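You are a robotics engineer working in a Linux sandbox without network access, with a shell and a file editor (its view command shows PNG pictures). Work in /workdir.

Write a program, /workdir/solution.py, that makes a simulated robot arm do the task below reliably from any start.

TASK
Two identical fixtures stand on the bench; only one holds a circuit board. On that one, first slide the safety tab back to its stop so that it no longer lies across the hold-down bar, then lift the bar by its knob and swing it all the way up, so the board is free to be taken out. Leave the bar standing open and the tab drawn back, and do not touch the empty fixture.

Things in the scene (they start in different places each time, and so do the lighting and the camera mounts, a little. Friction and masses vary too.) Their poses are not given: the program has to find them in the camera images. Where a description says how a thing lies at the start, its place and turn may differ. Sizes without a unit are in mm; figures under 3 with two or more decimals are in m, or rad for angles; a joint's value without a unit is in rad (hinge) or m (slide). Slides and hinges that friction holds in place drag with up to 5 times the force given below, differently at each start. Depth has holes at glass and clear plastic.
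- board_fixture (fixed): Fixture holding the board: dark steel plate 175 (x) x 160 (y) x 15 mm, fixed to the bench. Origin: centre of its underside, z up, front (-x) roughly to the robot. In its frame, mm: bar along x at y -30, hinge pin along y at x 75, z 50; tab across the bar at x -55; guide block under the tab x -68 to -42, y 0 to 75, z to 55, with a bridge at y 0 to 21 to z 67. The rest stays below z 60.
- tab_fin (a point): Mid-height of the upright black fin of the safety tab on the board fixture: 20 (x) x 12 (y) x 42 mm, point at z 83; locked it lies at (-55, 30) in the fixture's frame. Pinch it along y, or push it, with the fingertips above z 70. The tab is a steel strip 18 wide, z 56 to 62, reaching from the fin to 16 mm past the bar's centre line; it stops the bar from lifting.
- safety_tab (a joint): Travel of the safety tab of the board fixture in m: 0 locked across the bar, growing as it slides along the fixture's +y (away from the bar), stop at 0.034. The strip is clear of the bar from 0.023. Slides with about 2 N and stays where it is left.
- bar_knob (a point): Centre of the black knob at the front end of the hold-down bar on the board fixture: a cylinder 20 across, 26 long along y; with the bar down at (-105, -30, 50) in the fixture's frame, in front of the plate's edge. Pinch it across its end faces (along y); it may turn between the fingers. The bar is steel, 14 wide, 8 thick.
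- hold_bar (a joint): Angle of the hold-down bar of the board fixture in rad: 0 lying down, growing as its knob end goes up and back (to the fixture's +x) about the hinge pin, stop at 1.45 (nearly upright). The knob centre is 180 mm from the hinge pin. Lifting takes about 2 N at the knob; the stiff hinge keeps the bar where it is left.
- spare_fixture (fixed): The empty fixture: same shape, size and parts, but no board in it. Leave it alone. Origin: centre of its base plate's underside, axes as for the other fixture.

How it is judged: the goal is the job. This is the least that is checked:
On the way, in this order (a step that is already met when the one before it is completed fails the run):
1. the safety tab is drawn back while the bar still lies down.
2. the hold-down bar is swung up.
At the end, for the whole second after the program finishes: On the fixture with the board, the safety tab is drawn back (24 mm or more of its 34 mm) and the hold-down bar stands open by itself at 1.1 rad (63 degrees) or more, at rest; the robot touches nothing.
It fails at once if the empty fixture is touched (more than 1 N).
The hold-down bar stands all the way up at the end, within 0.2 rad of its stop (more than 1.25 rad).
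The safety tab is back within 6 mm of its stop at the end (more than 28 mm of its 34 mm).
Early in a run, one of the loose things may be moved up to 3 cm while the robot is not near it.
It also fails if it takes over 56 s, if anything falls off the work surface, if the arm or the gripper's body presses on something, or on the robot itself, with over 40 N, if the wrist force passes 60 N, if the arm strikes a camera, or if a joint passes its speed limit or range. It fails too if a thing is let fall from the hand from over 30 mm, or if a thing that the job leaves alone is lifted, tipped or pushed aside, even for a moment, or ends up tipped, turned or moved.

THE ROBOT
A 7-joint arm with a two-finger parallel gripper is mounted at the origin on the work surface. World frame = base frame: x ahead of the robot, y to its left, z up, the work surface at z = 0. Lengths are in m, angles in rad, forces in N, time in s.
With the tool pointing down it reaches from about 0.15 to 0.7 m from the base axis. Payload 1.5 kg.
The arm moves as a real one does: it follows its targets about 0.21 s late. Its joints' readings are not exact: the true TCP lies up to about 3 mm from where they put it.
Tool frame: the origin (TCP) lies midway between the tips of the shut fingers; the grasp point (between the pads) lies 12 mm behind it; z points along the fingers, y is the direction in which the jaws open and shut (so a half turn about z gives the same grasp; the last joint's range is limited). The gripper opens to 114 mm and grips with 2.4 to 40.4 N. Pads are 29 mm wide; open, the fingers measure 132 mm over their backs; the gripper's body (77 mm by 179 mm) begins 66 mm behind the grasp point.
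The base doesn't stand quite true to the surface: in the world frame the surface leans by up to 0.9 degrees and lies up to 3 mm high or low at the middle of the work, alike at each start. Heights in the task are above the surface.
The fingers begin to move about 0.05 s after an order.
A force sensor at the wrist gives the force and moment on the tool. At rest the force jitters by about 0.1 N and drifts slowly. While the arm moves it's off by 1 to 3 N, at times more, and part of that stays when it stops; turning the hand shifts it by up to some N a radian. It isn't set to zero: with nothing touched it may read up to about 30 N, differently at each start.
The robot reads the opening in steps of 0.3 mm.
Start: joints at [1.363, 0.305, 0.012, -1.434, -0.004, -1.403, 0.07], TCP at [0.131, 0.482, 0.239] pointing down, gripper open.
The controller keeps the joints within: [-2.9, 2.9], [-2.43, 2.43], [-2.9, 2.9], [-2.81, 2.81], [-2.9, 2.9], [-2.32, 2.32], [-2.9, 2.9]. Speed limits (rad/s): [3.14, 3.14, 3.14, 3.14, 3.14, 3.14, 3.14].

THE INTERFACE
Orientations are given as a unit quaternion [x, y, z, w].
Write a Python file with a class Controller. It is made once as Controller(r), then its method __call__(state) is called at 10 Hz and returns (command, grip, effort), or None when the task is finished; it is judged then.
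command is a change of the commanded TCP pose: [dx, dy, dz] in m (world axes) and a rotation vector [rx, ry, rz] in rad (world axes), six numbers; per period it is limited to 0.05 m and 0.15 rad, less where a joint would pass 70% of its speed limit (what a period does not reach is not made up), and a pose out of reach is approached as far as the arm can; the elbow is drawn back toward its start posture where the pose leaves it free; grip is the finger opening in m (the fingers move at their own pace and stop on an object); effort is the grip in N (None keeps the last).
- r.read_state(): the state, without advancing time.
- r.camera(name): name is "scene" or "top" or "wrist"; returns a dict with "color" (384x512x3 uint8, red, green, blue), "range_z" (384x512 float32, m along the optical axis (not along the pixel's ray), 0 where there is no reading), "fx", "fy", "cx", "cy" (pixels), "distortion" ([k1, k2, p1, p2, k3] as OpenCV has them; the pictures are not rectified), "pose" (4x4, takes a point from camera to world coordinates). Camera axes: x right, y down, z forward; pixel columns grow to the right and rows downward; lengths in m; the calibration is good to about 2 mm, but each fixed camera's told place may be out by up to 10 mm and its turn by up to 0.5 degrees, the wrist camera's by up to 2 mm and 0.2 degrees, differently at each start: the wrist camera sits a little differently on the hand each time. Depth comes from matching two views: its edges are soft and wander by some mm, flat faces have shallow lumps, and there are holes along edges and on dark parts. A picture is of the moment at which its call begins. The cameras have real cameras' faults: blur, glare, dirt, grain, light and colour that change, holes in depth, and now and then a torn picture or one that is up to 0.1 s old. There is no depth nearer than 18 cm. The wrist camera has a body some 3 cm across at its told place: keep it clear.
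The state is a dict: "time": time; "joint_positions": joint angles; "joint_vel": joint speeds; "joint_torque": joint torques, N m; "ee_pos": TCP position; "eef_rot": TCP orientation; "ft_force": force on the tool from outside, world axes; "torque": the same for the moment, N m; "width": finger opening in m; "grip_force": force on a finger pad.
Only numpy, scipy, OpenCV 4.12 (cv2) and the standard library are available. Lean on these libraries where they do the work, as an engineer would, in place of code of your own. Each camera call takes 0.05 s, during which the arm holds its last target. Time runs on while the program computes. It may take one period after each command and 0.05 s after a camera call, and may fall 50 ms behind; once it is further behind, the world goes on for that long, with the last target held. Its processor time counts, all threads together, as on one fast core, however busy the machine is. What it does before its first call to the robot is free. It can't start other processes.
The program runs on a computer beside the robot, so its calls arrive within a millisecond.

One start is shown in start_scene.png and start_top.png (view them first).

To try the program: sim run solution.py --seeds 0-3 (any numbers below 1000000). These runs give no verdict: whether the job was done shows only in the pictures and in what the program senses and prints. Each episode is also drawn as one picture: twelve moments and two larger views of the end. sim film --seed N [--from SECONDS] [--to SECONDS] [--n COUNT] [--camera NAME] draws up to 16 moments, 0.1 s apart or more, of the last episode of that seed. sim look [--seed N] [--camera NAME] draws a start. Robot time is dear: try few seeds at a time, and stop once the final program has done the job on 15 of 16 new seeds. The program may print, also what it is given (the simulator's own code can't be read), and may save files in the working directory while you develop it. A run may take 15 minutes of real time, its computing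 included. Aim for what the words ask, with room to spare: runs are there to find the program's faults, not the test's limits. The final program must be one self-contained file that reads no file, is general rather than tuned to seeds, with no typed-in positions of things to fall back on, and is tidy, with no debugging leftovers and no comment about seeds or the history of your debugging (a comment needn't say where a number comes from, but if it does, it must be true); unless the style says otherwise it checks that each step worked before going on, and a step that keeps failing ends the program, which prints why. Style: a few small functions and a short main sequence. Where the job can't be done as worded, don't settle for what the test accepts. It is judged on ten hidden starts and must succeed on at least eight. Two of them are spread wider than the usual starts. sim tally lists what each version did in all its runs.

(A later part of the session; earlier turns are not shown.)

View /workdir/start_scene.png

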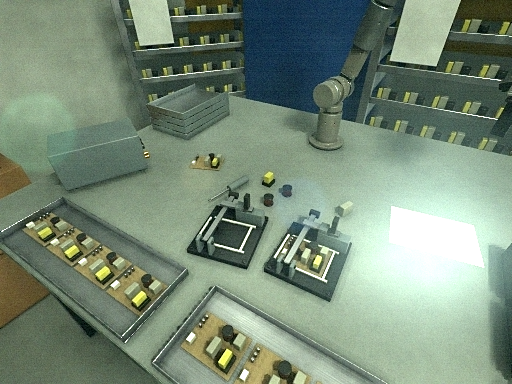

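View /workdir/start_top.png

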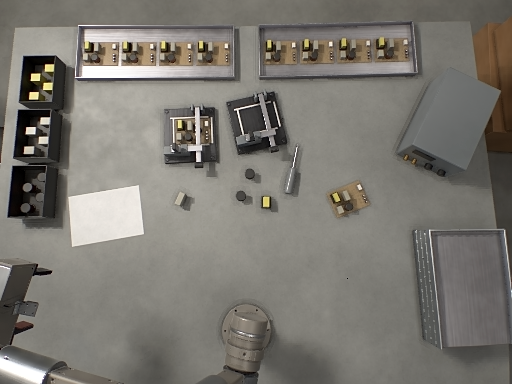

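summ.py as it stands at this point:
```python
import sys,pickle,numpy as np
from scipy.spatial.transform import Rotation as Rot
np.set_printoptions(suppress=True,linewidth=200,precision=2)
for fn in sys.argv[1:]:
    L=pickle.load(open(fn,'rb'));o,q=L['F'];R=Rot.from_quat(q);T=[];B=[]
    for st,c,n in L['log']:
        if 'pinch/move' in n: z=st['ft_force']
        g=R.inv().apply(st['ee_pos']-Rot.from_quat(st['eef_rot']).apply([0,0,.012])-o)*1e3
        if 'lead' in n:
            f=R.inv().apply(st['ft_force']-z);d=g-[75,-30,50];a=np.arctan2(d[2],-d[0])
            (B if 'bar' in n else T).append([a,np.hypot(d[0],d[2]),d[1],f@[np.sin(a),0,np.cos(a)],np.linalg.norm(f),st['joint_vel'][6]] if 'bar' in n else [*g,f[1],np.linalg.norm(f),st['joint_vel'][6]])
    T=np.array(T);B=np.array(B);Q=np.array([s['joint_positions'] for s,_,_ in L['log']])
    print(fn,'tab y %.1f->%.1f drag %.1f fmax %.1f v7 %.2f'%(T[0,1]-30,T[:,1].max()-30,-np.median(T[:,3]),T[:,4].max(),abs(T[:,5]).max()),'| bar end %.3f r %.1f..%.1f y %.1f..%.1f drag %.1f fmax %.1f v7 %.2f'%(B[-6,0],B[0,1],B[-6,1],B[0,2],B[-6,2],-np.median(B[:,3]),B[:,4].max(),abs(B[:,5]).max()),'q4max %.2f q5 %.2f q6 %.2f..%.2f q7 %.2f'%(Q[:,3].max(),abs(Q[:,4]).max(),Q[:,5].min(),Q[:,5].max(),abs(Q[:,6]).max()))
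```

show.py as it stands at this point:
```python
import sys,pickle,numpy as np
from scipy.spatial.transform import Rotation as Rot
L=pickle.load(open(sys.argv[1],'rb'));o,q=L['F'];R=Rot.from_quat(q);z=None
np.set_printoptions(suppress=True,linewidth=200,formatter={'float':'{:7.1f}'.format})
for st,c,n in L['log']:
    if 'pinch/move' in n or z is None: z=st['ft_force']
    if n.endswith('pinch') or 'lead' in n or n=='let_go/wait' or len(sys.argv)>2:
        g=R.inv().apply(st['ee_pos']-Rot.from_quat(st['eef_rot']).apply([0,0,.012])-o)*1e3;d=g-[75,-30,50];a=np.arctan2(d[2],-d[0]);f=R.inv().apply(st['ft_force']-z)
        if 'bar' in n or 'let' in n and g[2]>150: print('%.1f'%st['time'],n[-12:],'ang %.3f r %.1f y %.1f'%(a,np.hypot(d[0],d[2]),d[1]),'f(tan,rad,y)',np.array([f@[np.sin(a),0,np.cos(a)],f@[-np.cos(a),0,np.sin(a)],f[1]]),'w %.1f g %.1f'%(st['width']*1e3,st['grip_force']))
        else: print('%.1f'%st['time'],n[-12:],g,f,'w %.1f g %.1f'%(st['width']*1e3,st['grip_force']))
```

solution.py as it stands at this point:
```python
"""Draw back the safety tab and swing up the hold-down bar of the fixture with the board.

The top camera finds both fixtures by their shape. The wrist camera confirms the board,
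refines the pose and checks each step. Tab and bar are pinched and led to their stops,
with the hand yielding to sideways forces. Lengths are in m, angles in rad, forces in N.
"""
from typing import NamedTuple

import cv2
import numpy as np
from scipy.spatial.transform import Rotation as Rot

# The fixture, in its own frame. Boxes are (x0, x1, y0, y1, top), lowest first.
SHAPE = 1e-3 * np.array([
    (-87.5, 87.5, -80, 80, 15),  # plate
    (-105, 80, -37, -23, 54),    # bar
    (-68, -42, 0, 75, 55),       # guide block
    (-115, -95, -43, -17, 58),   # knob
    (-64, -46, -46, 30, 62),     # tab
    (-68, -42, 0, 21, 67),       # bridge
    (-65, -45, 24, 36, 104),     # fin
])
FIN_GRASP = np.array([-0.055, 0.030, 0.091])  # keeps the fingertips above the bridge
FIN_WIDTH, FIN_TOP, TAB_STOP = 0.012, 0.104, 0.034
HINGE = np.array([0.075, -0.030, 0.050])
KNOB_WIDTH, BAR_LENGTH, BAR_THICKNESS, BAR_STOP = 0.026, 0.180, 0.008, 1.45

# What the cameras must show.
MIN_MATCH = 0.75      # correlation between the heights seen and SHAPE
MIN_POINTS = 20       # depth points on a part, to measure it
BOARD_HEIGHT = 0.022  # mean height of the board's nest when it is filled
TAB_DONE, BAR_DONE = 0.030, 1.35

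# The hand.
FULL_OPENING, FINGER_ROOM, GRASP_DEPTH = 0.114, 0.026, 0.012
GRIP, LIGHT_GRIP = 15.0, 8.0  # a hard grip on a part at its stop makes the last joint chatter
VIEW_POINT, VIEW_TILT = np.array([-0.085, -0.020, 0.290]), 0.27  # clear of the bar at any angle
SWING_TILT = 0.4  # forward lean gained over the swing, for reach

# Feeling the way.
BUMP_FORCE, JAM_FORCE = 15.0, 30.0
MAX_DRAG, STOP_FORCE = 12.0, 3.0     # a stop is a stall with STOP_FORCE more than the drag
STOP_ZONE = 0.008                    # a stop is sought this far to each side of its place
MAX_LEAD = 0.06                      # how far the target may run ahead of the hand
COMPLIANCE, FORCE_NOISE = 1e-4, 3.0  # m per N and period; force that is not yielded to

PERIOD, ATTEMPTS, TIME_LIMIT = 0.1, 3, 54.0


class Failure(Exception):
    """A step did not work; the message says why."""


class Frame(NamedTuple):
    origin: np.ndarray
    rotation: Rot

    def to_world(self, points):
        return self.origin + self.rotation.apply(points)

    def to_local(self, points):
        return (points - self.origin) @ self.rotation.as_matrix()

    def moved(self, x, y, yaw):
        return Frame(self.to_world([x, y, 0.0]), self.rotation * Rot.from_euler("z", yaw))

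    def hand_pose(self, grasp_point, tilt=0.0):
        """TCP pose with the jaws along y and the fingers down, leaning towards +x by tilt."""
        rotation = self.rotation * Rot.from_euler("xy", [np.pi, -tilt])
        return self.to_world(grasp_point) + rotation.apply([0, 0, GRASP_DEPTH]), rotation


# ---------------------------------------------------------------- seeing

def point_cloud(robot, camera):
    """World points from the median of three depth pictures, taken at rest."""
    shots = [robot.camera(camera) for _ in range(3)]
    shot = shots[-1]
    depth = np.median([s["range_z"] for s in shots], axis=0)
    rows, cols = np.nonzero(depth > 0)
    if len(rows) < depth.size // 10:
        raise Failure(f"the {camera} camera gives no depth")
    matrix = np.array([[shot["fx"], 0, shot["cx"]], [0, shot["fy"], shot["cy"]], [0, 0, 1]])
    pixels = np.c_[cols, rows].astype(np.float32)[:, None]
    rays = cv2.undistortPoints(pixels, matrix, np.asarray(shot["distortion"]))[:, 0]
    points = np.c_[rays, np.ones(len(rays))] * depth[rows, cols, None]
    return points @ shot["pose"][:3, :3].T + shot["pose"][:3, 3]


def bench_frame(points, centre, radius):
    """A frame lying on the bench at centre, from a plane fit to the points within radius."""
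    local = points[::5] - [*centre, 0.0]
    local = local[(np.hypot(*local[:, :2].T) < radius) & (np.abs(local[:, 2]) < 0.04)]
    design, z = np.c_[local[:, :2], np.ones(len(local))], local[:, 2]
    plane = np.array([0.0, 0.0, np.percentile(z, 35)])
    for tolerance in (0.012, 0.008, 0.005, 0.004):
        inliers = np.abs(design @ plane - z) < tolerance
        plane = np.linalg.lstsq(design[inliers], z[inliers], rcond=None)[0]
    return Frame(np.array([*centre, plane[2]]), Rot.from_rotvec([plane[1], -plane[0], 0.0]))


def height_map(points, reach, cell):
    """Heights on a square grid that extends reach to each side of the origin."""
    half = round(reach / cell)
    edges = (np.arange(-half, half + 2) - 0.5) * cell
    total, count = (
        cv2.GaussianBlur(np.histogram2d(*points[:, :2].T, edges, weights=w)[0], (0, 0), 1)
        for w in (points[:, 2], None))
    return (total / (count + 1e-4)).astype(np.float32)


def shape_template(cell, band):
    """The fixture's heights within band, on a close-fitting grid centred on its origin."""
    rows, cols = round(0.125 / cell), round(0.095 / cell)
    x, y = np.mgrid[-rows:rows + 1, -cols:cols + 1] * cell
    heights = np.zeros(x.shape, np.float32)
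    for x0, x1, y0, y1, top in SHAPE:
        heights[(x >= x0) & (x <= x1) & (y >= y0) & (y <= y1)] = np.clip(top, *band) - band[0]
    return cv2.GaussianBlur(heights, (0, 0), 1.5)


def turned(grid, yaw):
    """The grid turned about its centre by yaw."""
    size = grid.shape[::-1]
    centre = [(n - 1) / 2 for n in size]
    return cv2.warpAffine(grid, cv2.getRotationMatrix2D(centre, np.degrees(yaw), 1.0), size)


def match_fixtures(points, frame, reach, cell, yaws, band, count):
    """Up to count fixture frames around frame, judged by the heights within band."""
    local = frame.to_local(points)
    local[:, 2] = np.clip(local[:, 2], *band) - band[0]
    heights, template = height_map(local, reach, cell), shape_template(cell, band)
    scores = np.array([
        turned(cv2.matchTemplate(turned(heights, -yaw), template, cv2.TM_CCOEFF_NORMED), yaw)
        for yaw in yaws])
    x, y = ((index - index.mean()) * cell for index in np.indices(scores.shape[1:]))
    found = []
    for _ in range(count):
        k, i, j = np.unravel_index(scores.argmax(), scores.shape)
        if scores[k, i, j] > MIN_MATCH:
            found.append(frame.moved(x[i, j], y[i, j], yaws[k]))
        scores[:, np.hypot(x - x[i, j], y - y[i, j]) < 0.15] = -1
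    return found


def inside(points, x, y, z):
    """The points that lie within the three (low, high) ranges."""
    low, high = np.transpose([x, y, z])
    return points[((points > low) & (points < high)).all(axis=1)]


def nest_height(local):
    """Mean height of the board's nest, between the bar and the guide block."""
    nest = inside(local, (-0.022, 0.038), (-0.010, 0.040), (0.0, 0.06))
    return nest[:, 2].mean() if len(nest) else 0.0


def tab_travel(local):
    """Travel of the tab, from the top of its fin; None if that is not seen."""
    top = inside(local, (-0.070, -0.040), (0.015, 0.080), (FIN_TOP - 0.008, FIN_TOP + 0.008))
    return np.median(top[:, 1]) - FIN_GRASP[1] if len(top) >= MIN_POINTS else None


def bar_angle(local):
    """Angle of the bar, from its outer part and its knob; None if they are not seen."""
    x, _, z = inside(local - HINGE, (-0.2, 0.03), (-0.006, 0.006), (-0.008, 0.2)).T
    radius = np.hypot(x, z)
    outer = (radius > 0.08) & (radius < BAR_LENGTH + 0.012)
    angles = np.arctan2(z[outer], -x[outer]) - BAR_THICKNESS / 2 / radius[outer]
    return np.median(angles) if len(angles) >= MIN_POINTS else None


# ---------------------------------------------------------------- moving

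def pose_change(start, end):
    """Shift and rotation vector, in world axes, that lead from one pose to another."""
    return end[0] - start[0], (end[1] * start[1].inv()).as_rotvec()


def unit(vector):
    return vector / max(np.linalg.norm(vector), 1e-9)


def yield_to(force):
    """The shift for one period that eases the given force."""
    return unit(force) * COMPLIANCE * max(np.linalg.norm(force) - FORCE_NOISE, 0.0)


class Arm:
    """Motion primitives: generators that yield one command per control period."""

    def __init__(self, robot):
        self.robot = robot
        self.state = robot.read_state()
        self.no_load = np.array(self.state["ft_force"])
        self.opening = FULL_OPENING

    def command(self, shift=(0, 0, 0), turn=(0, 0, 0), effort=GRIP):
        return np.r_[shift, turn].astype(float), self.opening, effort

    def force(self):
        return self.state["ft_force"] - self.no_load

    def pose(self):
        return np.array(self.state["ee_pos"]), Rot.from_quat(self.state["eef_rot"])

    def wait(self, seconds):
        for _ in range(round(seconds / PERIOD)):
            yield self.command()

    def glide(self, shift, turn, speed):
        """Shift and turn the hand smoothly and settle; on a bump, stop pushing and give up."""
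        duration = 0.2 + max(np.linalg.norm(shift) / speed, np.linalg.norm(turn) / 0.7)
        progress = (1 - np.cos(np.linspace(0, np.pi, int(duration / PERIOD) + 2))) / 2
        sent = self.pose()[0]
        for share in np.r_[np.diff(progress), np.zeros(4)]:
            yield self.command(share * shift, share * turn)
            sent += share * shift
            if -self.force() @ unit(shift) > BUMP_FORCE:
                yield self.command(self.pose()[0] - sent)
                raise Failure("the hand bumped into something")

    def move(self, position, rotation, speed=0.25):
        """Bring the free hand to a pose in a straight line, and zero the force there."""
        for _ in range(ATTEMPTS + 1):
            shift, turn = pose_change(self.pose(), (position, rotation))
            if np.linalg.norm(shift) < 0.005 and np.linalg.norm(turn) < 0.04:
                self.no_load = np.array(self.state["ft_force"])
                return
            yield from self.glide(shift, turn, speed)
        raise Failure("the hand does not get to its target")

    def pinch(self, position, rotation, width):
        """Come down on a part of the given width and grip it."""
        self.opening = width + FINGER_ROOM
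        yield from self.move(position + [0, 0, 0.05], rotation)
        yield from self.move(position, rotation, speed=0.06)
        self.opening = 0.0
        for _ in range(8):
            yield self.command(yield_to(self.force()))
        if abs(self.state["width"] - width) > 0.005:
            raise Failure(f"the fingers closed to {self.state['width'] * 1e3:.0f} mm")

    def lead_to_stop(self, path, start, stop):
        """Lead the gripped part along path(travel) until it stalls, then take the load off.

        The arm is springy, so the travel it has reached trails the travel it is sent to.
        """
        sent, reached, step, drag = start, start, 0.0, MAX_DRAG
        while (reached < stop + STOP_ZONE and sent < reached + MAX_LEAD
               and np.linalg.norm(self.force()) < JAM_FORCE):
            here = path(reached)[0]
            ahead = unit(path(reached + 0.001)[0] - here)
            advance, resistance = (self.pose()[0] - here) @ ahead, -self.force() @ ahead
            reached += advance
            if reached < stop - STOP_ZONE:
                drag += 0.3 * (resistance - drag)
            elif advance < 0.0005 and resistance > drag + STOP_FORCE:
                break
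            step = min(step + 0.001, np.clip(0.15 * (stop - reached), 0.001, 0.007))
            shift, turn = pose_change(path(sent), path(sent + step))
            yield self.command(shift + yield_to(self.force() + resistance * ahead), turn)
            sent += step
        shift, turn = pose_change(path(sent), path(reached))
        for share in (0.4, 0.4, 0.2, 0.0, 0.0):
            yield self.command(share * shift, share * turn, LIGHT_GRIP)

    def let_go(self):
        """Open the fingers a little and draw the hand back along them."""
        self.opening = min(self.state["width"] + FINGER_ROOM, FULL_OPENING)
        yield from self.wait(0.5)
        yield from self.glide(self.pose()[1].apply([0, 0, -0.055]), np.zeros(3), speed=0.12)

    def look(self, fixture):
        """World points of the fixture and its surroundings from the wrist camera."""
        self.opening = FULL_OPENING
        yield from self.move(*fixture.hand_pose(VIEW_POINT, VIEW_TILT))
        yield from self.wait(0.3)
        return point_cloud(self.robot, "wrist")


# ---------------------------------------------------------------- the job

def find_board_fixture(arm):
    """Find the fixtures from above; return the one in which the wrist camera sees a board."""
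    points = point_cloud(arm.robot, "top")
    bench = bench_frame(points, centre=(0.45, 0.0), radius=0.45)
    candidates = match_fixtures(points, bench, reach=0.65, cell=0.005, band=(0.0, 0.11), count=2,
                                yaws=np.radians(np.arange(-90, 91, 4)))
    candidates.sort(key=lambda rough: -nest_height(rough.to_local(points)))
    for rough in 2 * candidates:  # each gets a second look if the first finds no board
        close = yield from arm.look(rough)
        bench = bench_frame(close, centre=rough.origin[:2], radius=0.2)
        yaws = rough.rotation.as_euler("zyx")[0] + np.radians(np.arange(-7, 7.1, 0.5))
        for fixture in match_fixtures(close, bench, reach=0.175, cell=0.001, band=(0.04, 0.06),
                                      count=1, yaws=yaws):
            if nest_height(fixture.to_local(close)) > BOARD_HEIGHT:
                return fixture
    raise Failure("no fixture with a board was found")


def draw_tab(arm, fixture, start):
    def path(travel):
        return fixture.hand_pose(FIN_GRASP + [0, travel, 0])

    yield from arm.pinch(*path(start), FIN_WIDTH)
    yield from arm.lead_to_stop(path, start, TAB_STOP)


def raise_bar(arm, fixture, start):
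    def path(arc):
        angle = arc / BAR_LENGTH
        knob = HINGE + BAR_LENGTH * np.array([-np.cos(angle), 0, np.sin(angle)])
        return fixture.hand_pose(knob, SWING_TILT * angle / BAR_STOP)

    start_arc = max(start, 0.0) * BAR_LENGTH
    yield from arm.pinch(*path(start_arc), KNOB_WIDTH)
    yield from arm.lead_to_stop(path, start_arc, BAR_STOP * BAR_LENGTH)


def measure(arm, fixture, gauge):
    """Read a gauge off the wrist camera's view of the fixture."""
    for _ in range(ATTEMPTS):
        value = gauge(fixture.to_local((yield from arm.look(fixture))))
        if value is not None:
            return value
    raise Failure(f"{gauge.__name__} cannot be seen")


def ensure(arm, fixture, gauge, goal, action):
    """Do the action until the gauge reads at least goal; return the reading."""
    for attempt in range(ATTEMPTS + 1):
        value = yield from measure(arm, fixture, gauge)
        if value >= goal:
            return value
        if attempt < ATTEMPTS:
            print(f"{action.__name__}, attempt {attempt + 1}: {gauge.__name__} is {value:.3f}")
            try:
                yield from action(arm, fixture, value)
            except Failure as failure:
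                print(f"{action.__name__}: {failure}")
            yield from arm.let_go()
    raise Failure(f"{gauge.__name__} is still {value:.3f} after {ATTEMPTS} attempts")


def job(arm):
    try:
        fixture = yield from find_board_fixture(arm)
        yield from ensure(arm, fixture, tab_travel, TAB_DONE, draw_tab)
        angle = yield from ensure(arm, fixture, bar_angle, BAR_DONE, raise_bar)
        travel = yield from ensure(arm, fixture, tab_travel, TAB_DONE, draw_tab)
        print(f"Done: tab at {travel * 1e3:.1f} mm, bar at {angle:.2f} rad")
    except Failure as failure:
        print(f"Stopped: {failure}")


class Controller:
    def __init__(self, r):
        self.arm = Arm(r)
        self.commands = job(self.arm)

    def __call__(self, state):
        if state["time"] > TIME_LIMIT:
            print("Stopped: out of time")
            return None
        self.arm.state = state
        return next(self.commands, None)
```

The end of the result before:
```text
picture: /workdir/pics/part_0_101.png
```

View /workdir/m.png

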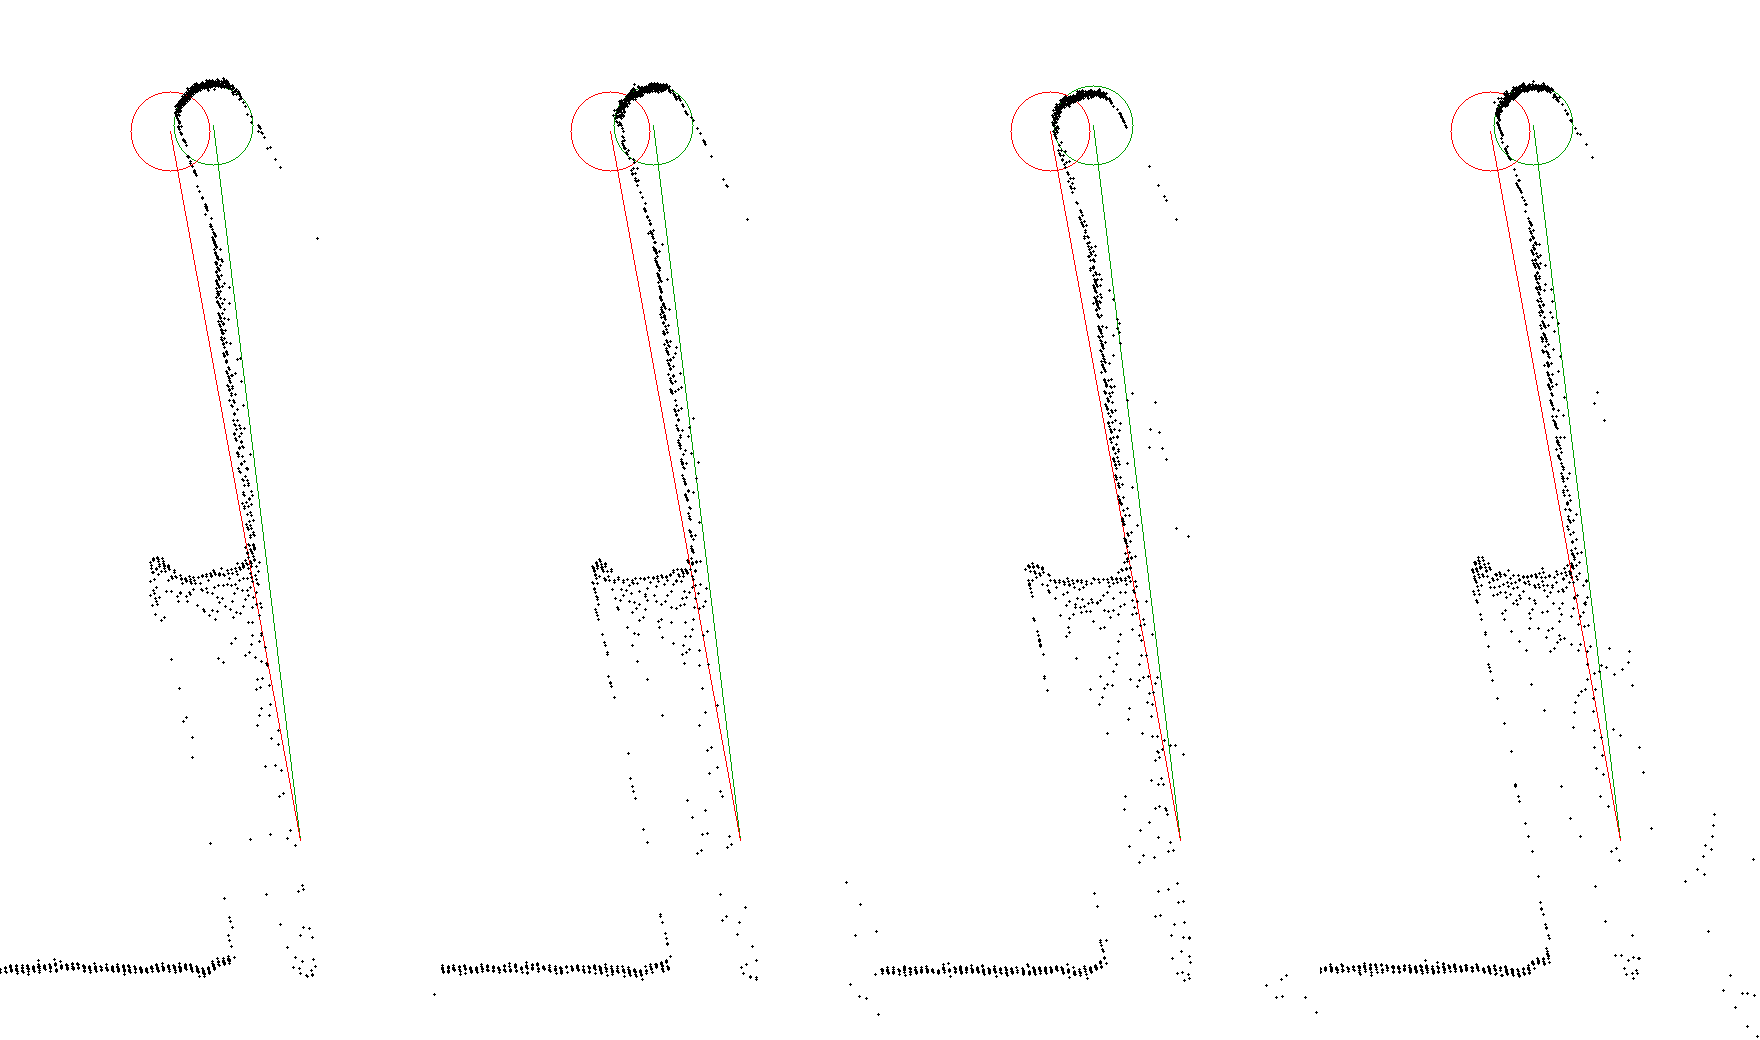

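```bash
cd /workdir; python3 - <<'E'
s=open('solution.py').read()
s=s.replace("angles = np.arctan2(z[outer], -x[outer]) - BAR_THICKNESS / 2 / radius[outer]","angles = np.arctan2(z[outer] - BAR_THICKNESS / 2, -x[outer])  # seen from above")
open('solution.py','w').write(s)
E
cat solution.py tail.py > dev.py; sim run dev.py --seeds 101; f=$(ls l_*|tail -1); python3 summ.py $f; python3 show.py $f all | awk '$1>5 && $1<24' | grep -E "pinch|lead|move/glide" | awk 'NR%2==0' | head -95
```

View /workdir/pics/part_0_101.png

```text
seed 101: ran (30.47 s, 0.22 s of it while the program computed)
  peaks (forces smoothed over 0.04 s; joint_speed as a share of its limit): {'wrist_N': 18.11, 'joint_speed': 0.32}
  printed:
    fixture [0.504, -0.129, -0.002] [24.5 -0.6 -0.2]
    draw_tab, attempt 1: tab_travel is -0.000
    raise_bar, attempt 1: bar_angle is -0.004
    Done: tab at 33.4 mm, bar at 1.42 rad
    l_1799213914275.pkl
seed 101 drawn, picture: /workdir/pics/film_20_101.png
1 run
l_1799213914275.pkl tab y 1.6->36.2 drag 5.1 fmax 16.7 v7 0.12 | bar end 1.462 r 180.5..182.3 y 1.6..0.1 drag 4.1 fmax 11.2 v7 0.07 q4max -1.44 q5 0.38 q6 -1.40..-0.84 q7 1.08
5.7 h/move/glide [  -86.1   -19.4   288.8] [    0.0     0.0     0.0] w 111.5 g 0.0
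5.9 h/move/glide [  -86.2   -18.2   281.5] [    0.0     0.0     0.0] w 90.5 g 0.0
6.1 h/move/glide [  -78.0    -7.3   250.8] [    0.0     0.0     0.0] w 68.1 g 0.0
6.3 h/move/glide [  -66.1     9.2   204.7] [    0.0     0.0     0.0] w 45.4 g 0.0
6.5 h/move/glide [  -56.1    24.7   164.2] [    0.0     0.0     0.0] w 38.2 g 0.0
6.7 h/move/glide [  -54.2    29.2   145.9] [    0.0     0.0     0.0] w 38.2 g 0.0
6.9 h/move/glide [  -53.7    30.0   142.1] [    0.0     0.0     0.0] w 38.2 g 0.0
7.1 h/move/glide [  -54.2    29.6   140.7] [    0.0     0.0     0.0] w 38.2 g 0.0
7.3 h/move/glide [  -54.6    29.2   136.0] [    0.0     0.0     0.0] w 38.2 g 0.0
7.5 h/move/glide [  -54.9    29.1   125.5] [    0.0     0.0     0.0] w 38.2 g 0.0
7.7 h/move/glide [  -55.3    29.1   112.0] [    0.0     0.0     0.0] w 38.2 g 0.0
7.9 h/move/glide [  -55.7    29.0    99.6] [    0.0     0.0     0.0] w 38.2 g 0.0
8.1 h/move/glide [  -55.8    29.0    92.3] [    0.0     0.0     0.0] w 38.2 g 0.0
8.3 h/move/glide [  -55.8    28.9    90.3] [    0.0     0.0     0.0] w 38.2 g 0.0
8.5 aw_tab/pinch [  -55.9    29.0    89.6] [    0.0     0.0     0.1] w 35.5 g 0.0
8.7 aw_tab/pinch [  -56.0    30.3    89.0] [    0.7     3.2     2.0] w 14.8 g 1.4
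8.9 aw_tab/pinch [  -56.0    31.5    88.9] [   -1.2     4.1     6.7] w 11.8 g 15.0
9.1 aw_tab/pinch [  -56.0    31.6    88.9] [   -0.4     3.4     3.9] w 11.8 g 15.0
9.3 lead_to_stop [  -56.0    31.6    89.0] [    0.6     3.0    -2.1] w 11.8 g 15.0
9.5 lead_to_stop [  -56.0    31.7    89.1] [    1.2     1.2    -7.8] w 11.8 g 15.0
9.7 lead_to_stop [  -56.2    31.9    89.2] [    4.3    -4.5   -15.5] w 11.8 g 15.0
9.9 lead_to_stop [  -56.1    38.2    89.2] [    3.5    -5.0   -11.2] w 11.8 g 15.0
10.1 lead_to_stop [  -56.0    45.1    89.1] [    2.4    -4.9    -6.3] w 12.2 g 15.1
10.3 lead_to_stop [  -55.9    50.6    89.1] [    2.0    -5.2    -3.2] w 12.2 g 15.2
10.5 lead_to_stop [  -55.8    55.5    89.1] [    1.1    -5.3    -1.7] w 12.2 g 15.2
10.7 lead_to_stop [  -55.8    58.9    89.1] [    1.7    -5.1    -1.9] w 12.2 g 15.2
10.9 lead_to_stop [  -55.8    61.3    89.1] [    1.5    -5.2    -1.6] w 12.2 g 15.2
11.1 lead_to_stop [  -55.7    63.4    89.1] [    1.6    -5.2    -1.8] w 12.2 g 15.2
11.3 lead_to_stop [  -55.7    65.3    89.2] [    1.3    -5.0    -1.5] w 12.2 g 15.2
11.5 lead_to_stop [  -55.7    66.1    89.2] [    2.4    -5.9    -3.1] w 12.2 g 15.2
11.7 lead_to_stop [  -55.7    66.2    89.2] [    2.7    -8.2    -4.9] w 12.2 g 15.2
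11.9 lead_to_stop [  -55.7    66.1    89.2] [    3.1    -7.0    -5.1] w 12.2 g 8.1
12.1 lead_to_stop [  -55.7    65.9    89.1] [    0.7    -1.9     0.6] w 12.2 g 8.0
13.9 k/move/glide [  -54.2    66.5   140.0] [   -0.2    -0.0    -0.2] w 40.5 g 0.0
14.1 k/move/glide [  -54.5    63.9   147.1] [   -0.6    -0.5    -0.8] w 61.5 g 0.0
14.3 k/move/glide [  -61.2    49.3   173.6] [   -1.0     1.4     1.0] w 84.2 g 0.0
14.5 k/move/glide [  -69.4    24.9   214.7] [   -0.2     0.0     0.5] w 106.6 g 0.0
14.7 k/move/glide [  -79.0     0.1   255.9] [   -0.8     0.3     1.6] w 113.8 g 0.0
14.9 k/move/glide [  -88.5   -18.1   281.8] [   -0.0    -0.1     0.8] w 113.8 g 0.0
15.1 k/move/glide [  -84.4   -18.2   288.8] [    0.3     0.0     1.0] w 114.2 g 0.0
16.2 h/move/glide ang 0.987 r 289.5 y 8.9 f(tan,rad,y) [    0.0     0.0     0.0] w 111.5 g 0.0
16.4 h/move/glide ang 0.968 r 284.3 y 8.4 f(tan,rad,y) [    0.0     0.0     0.0] w 90.5 g 0.0
16.6 h/move/glide ang 0.877 r 258.9 y 5.6 f(tan,rad,y) [    0.0     0.0     0.0] w 68.1 g 0.0
16.8 h/move/glide ang 0.709 r 224.5 y 2.7 f(tan,rad,y) [    0.0     0.0     0.0] w 52.6 g 0.0
17.0 h/move/glide ang 0.490 r 199.1 y 0.5 f(tan,rad,y) [    0.0     0.0     0.0] w 52.0 g 0.0
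17.2 h/move/glide ang 0.327 r 189.0 y -0.1 f(tan,rad,y) [    0.0     0.0     0.0] w 52.0 g 0.0
17.4 h/move/glide ang 0.280 r 186.6 y 0.0 f(tan,rad,y) [    0.0     0.0     0.0] w 52.0 g 0.0
17.6 h/move/glide ang 0.272 r 186.1 y 0.3 f(tan,rad,y) [    0.0     0.0     0.0] w 52.0 g 0.0
17.8 h/move/glide ang 0.259 r 185.2 y 0.5 f(tan,rad,y) [    0.0     0.0     0.0] w 52.0 g 0.0
18.0 h/move/glide ang 0.218 r 184.0 y 0.2 f(tan,rad,y) [    0.0     0.0     0.0] w 52.0 g 0.0
18.2 h/move/glide ang 0.151 r 182.3 y -0.1 f(tan,rad,y) [    0.0     0.0     0.0] w 52.0 g 0.0
18.4 h/move/glide ang 0.078 r 181.0 y -0.1 f(tan,rad,y) [    0.0     0.0     0.0] w 52.0 g 0.0
18.6 h/move/glide ang 0.022 r 180.6 y -0.0 f(tan,rad,y) [    0.0     0.0     0.0] w 52.0 g 0.0
18.8 h/move/glide ang -0.001 r 180.5 y -0.1 f(tan,rad,y) [    0.0     0.0     0.0] w 52.0 g 0.0
19.0 se_bar/pinch ang -0.005 r 180.4 y -0.0 f(tan,rad,y) [   -0.1    -0.2     0.0] w 52.0 g 0.0
19.2 se_bar/pinch ang -0.006 r 180.4 y 0.1 f(tan,rad,y) [   -0.0     0.0    -0.0] w 39.8 g 0.0
19.4 se_bar/pinch ang -0.007 r 180.5 y 1.6 f(tan,rad,y) [    2.9     0.1     3.0] w 26.0 g 15.0
19.6 se_bar/pinch ang -0.007 r 180.5 y 1.6 f(tan,rad,y) [    3.9     0.1     3.6] w 26.0 g 15.0
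19.8 lead_to_stop ang -0.008 r 180.5 y 1.6 f(tan,rad,y) [    5.6     0.4     4.5] w 26.0 g 15.0
20.0 lead_to_stop ang -0.008 r 180.5 y 1.6 f(tan,rad,y) [    6.6     0.2     4.5] w 26.0 g 15.0
20.2 lead_to_stop ang -0.003 r 180.5 y 1.6 f(tan,rad,y) [   -4.9    -2.0     2.0] w 26.0 g 15.0
20.4 lead_to_stop ang 0.042 r 180.5 y 1.6 f(tan,rad,y) [   -4.7    -2.8     1.4] w 26.0 g 15.0
20.6 lead_to_stop ang 0.108 r 180.6 y 1.6 f(tan,rad,y) [   -5.5    -3.6     1.7] w 26.0 g 15.0
20.8 lead_to_stop ang 0.187 r 180.6 y 1.5 f(tan,rad,y) [   -5.0    -4.3     1.4] w 26.0 g 15.0
21.0 lead_to_stop ang 0.265 r 180.7 y 1.4 f(tan,rad,y) [   -4.7    -4.2     0.4] w 26.0 g 15.0
21.2 lead_to_stop ang 0.341 r 180.8 y 1.4 f(tan,rad,y) [   -4.9    -3.8     0.7] w 26.0 g 15.0
21.4 lead_to_stop ang 0.417 r 180.9 y 1.3 f(tan,rad,y) [   -4.4    -2.9     0.7] w 26.0 g 15.0
21.6 lead_to_stop ang 0.493 r 181.0 y 1.3 f(tan,rad,y) [   -4.9    -1.7     1.2] w 26.0 g 15.0
21.8 lead_to_stop ang 0.570 r 181.1 y 1.1 f(tan,rad,y) [   -4.0    -1.2     1.9] w 26.0 g 15.0
22.0 lead_to_stop ang 0.645 r 181.1 y 1.0 f(tan,rad,y) [   -3.7    -0.5     3.0] w 26.0 g 15.0
22.2 lead_to_stop ang 0.723 r 181.1 y 0.9 f(tan,rad,y) [   -3.9     1.1     4.0] w 26.0 g 15.0
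22.4 lead_to_stop ang 0.800 r 181.1 y 0.8 f(tan,rad,y) [   -4.1     1.1     3.5] w 26.0 g 15.0
22.6 lead_to_stop ang 0.876 r 181.2 y 0.8 f(tan,rad,y) [   -3.7     0.7     3.9] w 26.0 g 15.0
22.8 lead_to_stop ang 0.952 r 181.2 y 0.7 f(tan,rad,y) [   -4.1     1.1     3.4] w 26.0 g 15.0
23.0 lead_to_stop ang 1.033 r 181.4 y 0.6 f(tan,rad,y) [   -4.1    -0.4     2.7] w 26.0 g 15.0
23.2 lead_to_stop ang 1.119 r 181.8 y 0.6 f(tan,rad,y) [   -4.7    -3.6     0.4] w 26.0 g 15.0
23.4 lead_to_stop ang 1.190 r 181.9 y 0.4 f(tan,rad,y) [   -3.9     1.5     2.4] w 26.0 g 15.0
23.6 lead_to_stop ang 1.275 r 182.1 y 0.3 f(tan,rad,y) [   -3.9     1.7     2.6] w 26.0 g 15.0
23.8 lead_to_stop ang 1.343 r 182.2 y 0.3 f(tan,rad,y) [   -3.9     1.9     2.4] w 26.0 g 15.0
```

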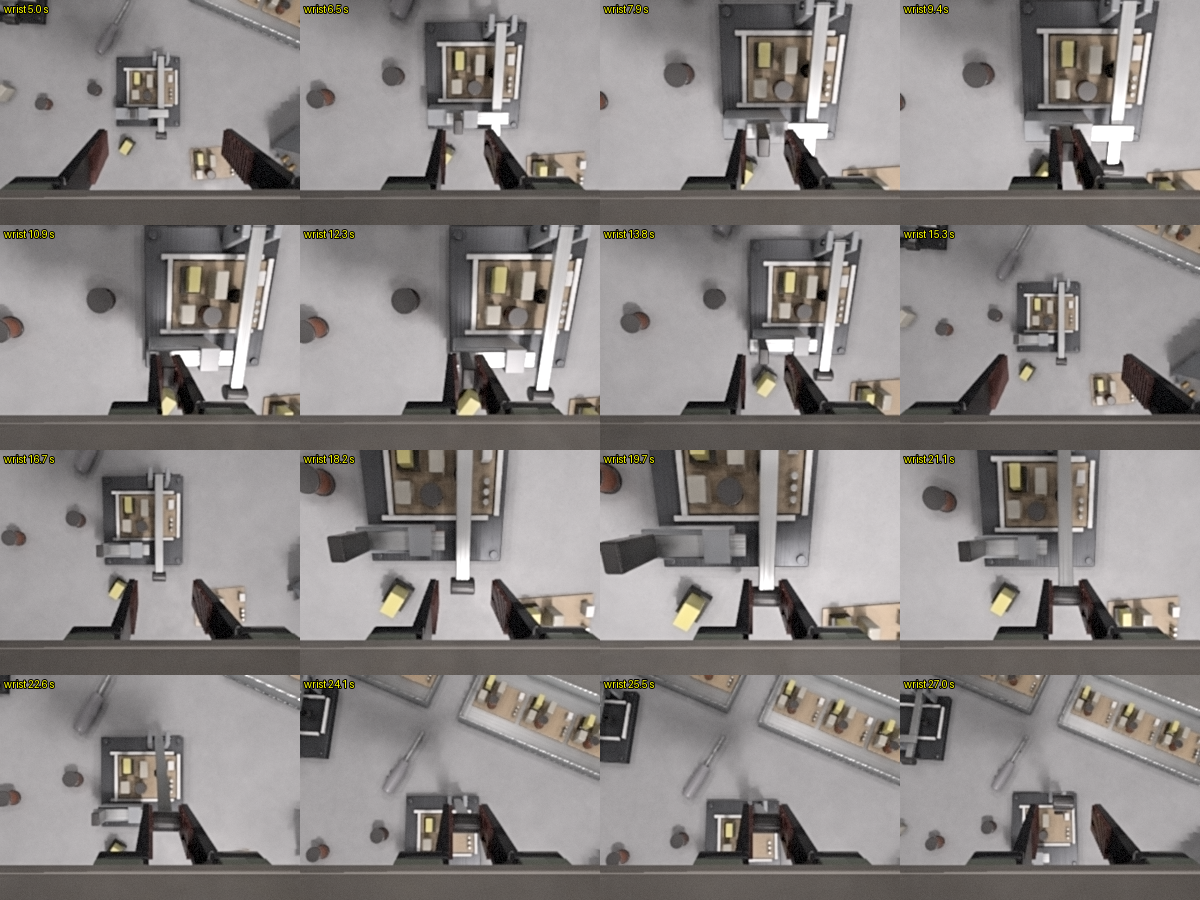

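```bash
cd /workdir; sim run solution.py --seeds 108-123 | tee final.txt | grep -v drawn; python3 -c "
import cv2,numpy as np
im=[cv2.imread(l.split()[-1])[675:] for l in open('final.txt') if 'drawn' in l]
im=[np.hstack([i[:380,130:470],i[30:410,700:1080]]) for i in im]
for k in (0,1): cv2.imwrite('e%d.png'%k,np.vstack([np.hstack(im[i:i+2]) for i in range(8*k,8*k+8,2)]))"
```

View /workdir/e0.png

View /workdir/e1.png

```text
seed 108: ran (29.06 s, 0.21 s of it while the program computed)
  peaks (forces smoothed over 0.04 s; joint_speed as a share of its limit): {'wrist_N': 11.53, 'joint_speed': 0.19}
  printed:
    draw_tab, attempt 1: tab_travel is -0.001
    raise_bar, attempt 1: bar_angle is -0.006
    Done: tab at 32.8 mm, bar at 1.42 rad
seed 109: ran (31.26 s, 0.21 s of it while the program computed)
  peaks (forces smoothed over 0.04 s; joint_speed as a share of its limit): {'wrist_N': 15.5, 'joint_speed': 0.3}
  printed:
    draw_tab, attempt 1: tab_travel is 0.000
    raise_bar, attempt 1: bar_angle is -0.004
    Done: tab at 32.7 mm, bar at 1.42 rad
seed 110: ran (30.57 s, 0.22 s of it while the program computed)
  peaks (forces smoothed over 0.04 s; joint_speed as a share of its limit): {'wrist_N': 14.51, 'joint_speed': 0.46}
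  printed:
    draw_tab, attempt 1: tab_travel is 0.003
    raise_bar, attempt 1: bar_angle is -0.007
    Done: tab at 33.0 mm, bar at 1.41 rad
seed 111: ran (29.87 s, 0.22 s of it while the program computed)
  peaks (forces smoothed over 0.04 s; joint_speed as a share of its limit): {'wrist_N': 12.48, 'joint_speed': 0.24}
  printed:
    draw_tab, attempt 1: tab_travel is 0.001
    raise_bar, attempt 1: bar_angle is -0.008
    Done: tab at 32.9 mm, bar at 1.42 rad
seed 112: ran (29.54 s, 0.19 s of it while the program computed)
  peaks (forces smoothed over 0.04 s; joint_speed as a share of its limit): {'wrist_N': 11.84, 'joint_speed': 0.2}
  printed:
    draw_tab, attempt 1: tab_travel is 0.004
    raise_bar, attempt 1: bar_angle is -0.007
    Done: tab at 33.0 mm, bar at 1.42 rad
seed 113: ran (29.94 s, 0.19 s of it while the program computed)
  peaks (forces smoothed over 0.04 s; joint_speed as a share of its limit): {'wrist_N': 13.7, 'joint_speed': 0.25}
  printed:
    draw_tab, attempt 1: tab_travel is 0.000
    raise_bar, attempt 1: bar_angle is -0.009
    Done: tab at 34.2 mm, bar at 1.42 rad
seed 114: ran (31.05 s, 0.2 s of it while the program computed)
  peaks (forces smoothed over 0.04 s; joint_speed as a share of its limit): {'wrist_N': 17.11, 'joint_speed': 0.38}
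  printed:
    draw_tab, attempt 1: tab_travel is 0.000
    raise_bar, attempt 1: bar_angle is -0.005
    Done: tab at 31.7 mm, bar at 1.41 rad
seed 115: ran (31.03 s, 0.18 s of it while the program computed)
  peaks (forces smoothed over 0.04 s; joint_speed as a share of its limit): {'wrist_N': 12.31, 'joint_speed': 0.55}
  printed:
    draw_tab, attempt 1: tab_travel is -0.000
    raise_bar, attempt 1: bar_angle is -0.009
    Done: tab at 32.9 mm, bar at 1.41 rad
seed 116: ran (28.54 s, 0.19 s of it while the program computed)
  peaks (forces smoothed over 0.04 s; joint_speed as a share of its limit): {'wrist_N': 13.39, 'joint_speed': 0.21}
  printed:
    draw_tab, attempt 1: tab_travel is 0.002
    raise_bar, attempt 1: bar_angle is -0.005
    Done: tab at 32.2 mm, bar at 1.42 rad
seed 117: ran (29.22 s, 0.17 s of it while the program computed)
  peaks (forces smoothed over 0.04 s; joint_speed as a share of its limit): {'wrist_N': 13.3, 'joint_speed': 0.2}
  printed:
    draw_tab, attempt 1: tab_travel is 0.004
    raise_bar, attempt 1: bar_angle is -0.005
    Done: tab at 33.0 mm, bar at 1.42 rad
seed 118: ran (30.16 s, 0.21 s of it while the program computed)
  peaks (forces smoothed over 0.04 s; joint_speed as a share of its limit): {'wrist_N': 12.67, 'joint_speed': 0.25}
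  printed:
    draw_tab, attempt 1: tab_travel is 0.002
    raise_bar, attempt 1: bar_angle is -0.001
    Done: tab at 34.1 mm, bar at 1.43 rad
seed 119: ran (29.94 s, 0.19 s of it while the program computed)
  peaks (forces smoothed over 0.04 s; joint_speed as a share of its limit): {'wrist_N': 14.35, 'joint_speed': 0.35}
  printed:
    draw_tab, attempt 1: tab_travel is 0.003
    raise_bar, attempt 1: bar_angle is -0.007
    Done: tab at 33.1 mm, bar at 1.42 rad
seed 120: ran (28.82 s, 0.17 s of it while the program computed)
  peaks (forces smoothed over 0.04 s; joint_speed as a share of its limit): {'wrist_N': 10.48, 'joint_speed': 0.21}
  printed:
    draw_tab, attempt 1: tab_travel is 0.000
    raise_bar, attempt 1: bar_angle is -0.007
    Done: tab at 33.6 mm, bar at 1.42 rad
seed 121: ran (29.25 s, 0.2 s of it while the program computed)
  peaks (forces smoothed over 0.04 s; joint_speed as a share of its limit): {'wrist_N': 13.1, 'joint_speed': 0.24}
  printed:
    draw_tab, attempt 1: tab_travel is 0.002
    raise_bar, attempt 1: bar_angle is -0.004
    Done: tab at 33.7 mm, bar at 1.43 rad
seed 122: ran (27.95 s, 0.2 s of it while the program computed)
  peaks (forces smoothed over 0.04 s; joint_speed as a share of its limit): {'wrist_N': 10.74, 'joint_speed': 0.2}
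  printed:
    draw_tab, attempt 1: tab_travel is 0.000
    raise_bar, attempt 1: bar_angle is -0.006
    Done: tab at 32.6 mm, bar at 1.42 rad
seed 123: ran (29.95 s, 0.2 s of it while the program computed)
  peaks (forces smoothed over 0.04 s; joint_speed as a share of its limit): {'wrist_N': 13.42, 'joint_speed': 0.29}
  printed:
    draw_tab, attempt 1: tab_travel is 0.002
    raise_bar, attempt 1: bar_angle is -0.002
    Done: tab at 32.9 mm, bar at 1.43 rad
16 run
```

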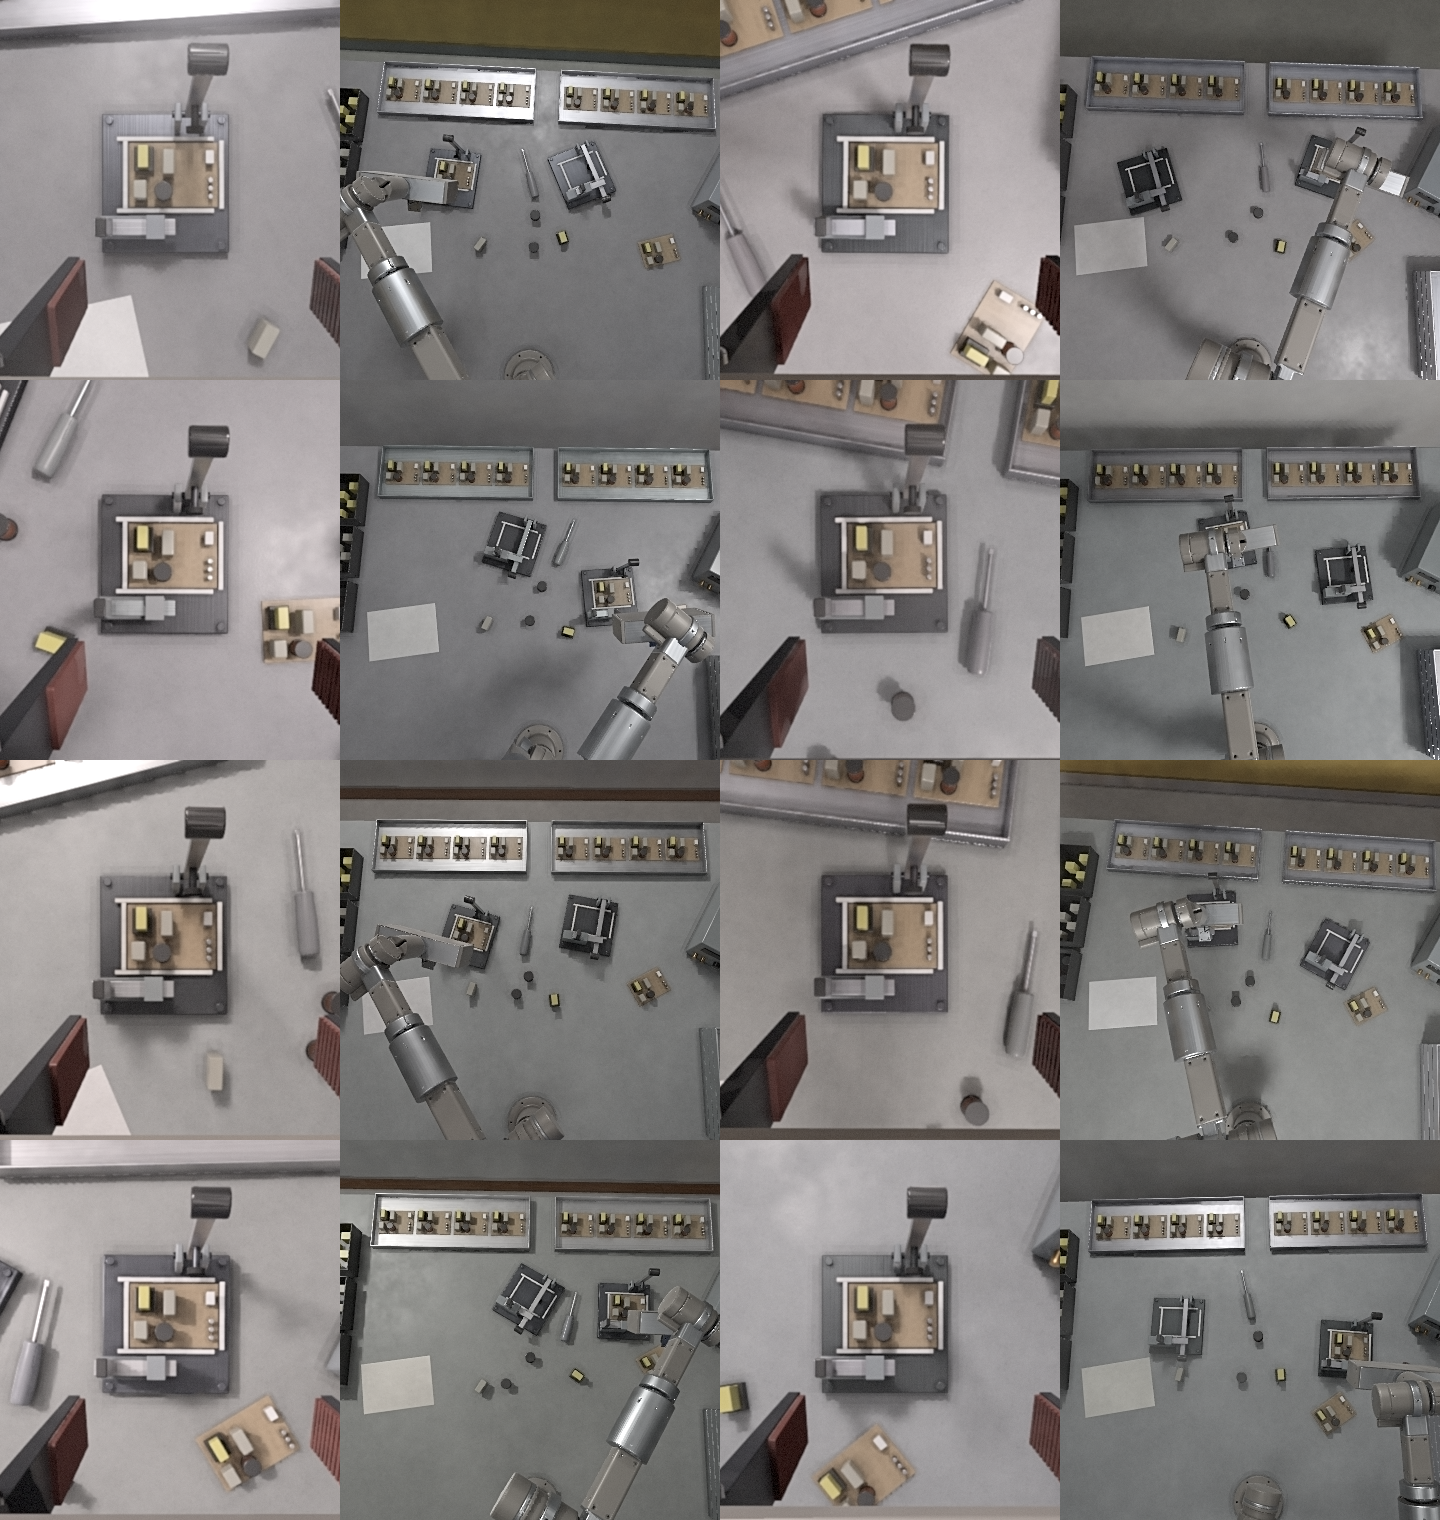

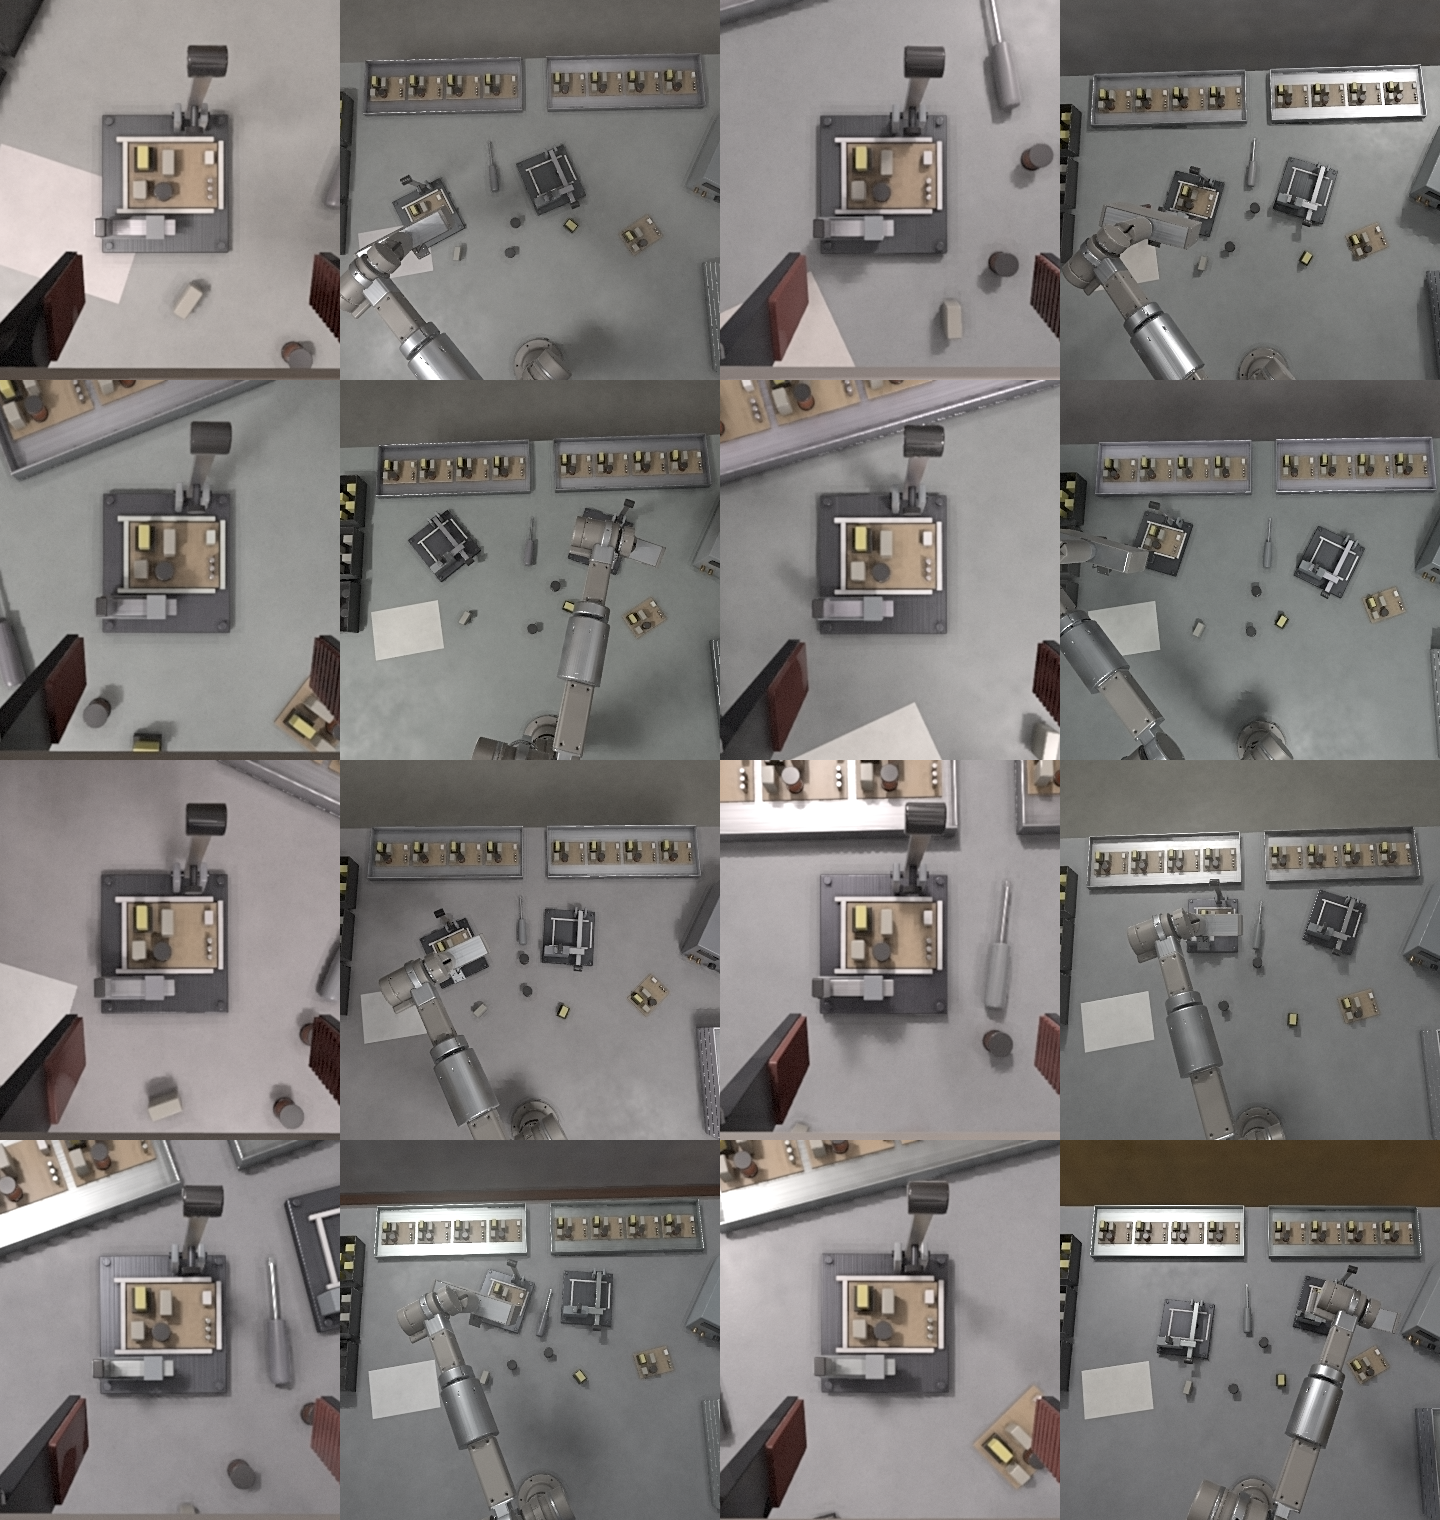

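```bash
cd /workdir; rm -rf *.pkl grab.py common.py an.py kin.py off*.py exp.py dev.py tail.py show.py summ.py sol_dbg.py looks.txt final.txt m.png d*.png e?.png __pycache__; sim tally; ls; grep -niE "seed|open\(|pickle" solution.py; wc -l solution.py
```

```text
version 1, grab.py: 1 runs, on seeds 0; peak wrist force 1 N, highest fall 0 mm, largest shift of a thing to be left alone 0 mm
version 2, grab.py: 2 runs, on seeds 1-2; peak wrist force 2 N, highest fall 0 mm, largest shift of a thing to be left alone 0 mm
version 3, dev.py: 1 runs, on seeds 0; peak wrist force 11 N, highest fall 0 mm, largest shift of a thing to be left alone 0 mm
version 4, dev.py: 1 runs, on seeds 0; peak wrist force 22 N, highest fall 0 mm, largest shift of a thing to be left alone 0 mm
version 5, exp.py: 1 runs, on seeds 0; peak wrist force 26 N, highest fall 0 mm, largest shift of a thing to be left alone 0 mm
version 6, dev.py: 4 runs, on seeds 1-4; peak wrist force 12 N, highest fall 0 mm, largest shift of a thing to be left alone 0 mm
version 7, exp.py: 1 runs, on seeds 5; peak wrist force 35 N, highest fall 0 mm, largest shift of a thing to be left alone 0 mm
version 8, solution.py: 8 runs, on seeds 100-107; peak wrist force 18 N, highest fall 0 mm, largest shift of a thing to be left alone 0 mm
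version 9, dev.py: 1 runs, on seeds 101; peak wrist force 18 N, highest fall 0 mm, largest shift of a thing to be left alone 0 mm
version 10, solution.py as it stands: 16 runs, on seeds 108-123; peak wrist force 17 N, highest fall 0 mm, largest shift of a thing to be left alone 0 mm
pics
solution.py
start_scene.png
start_top.png
368 solution.py
```

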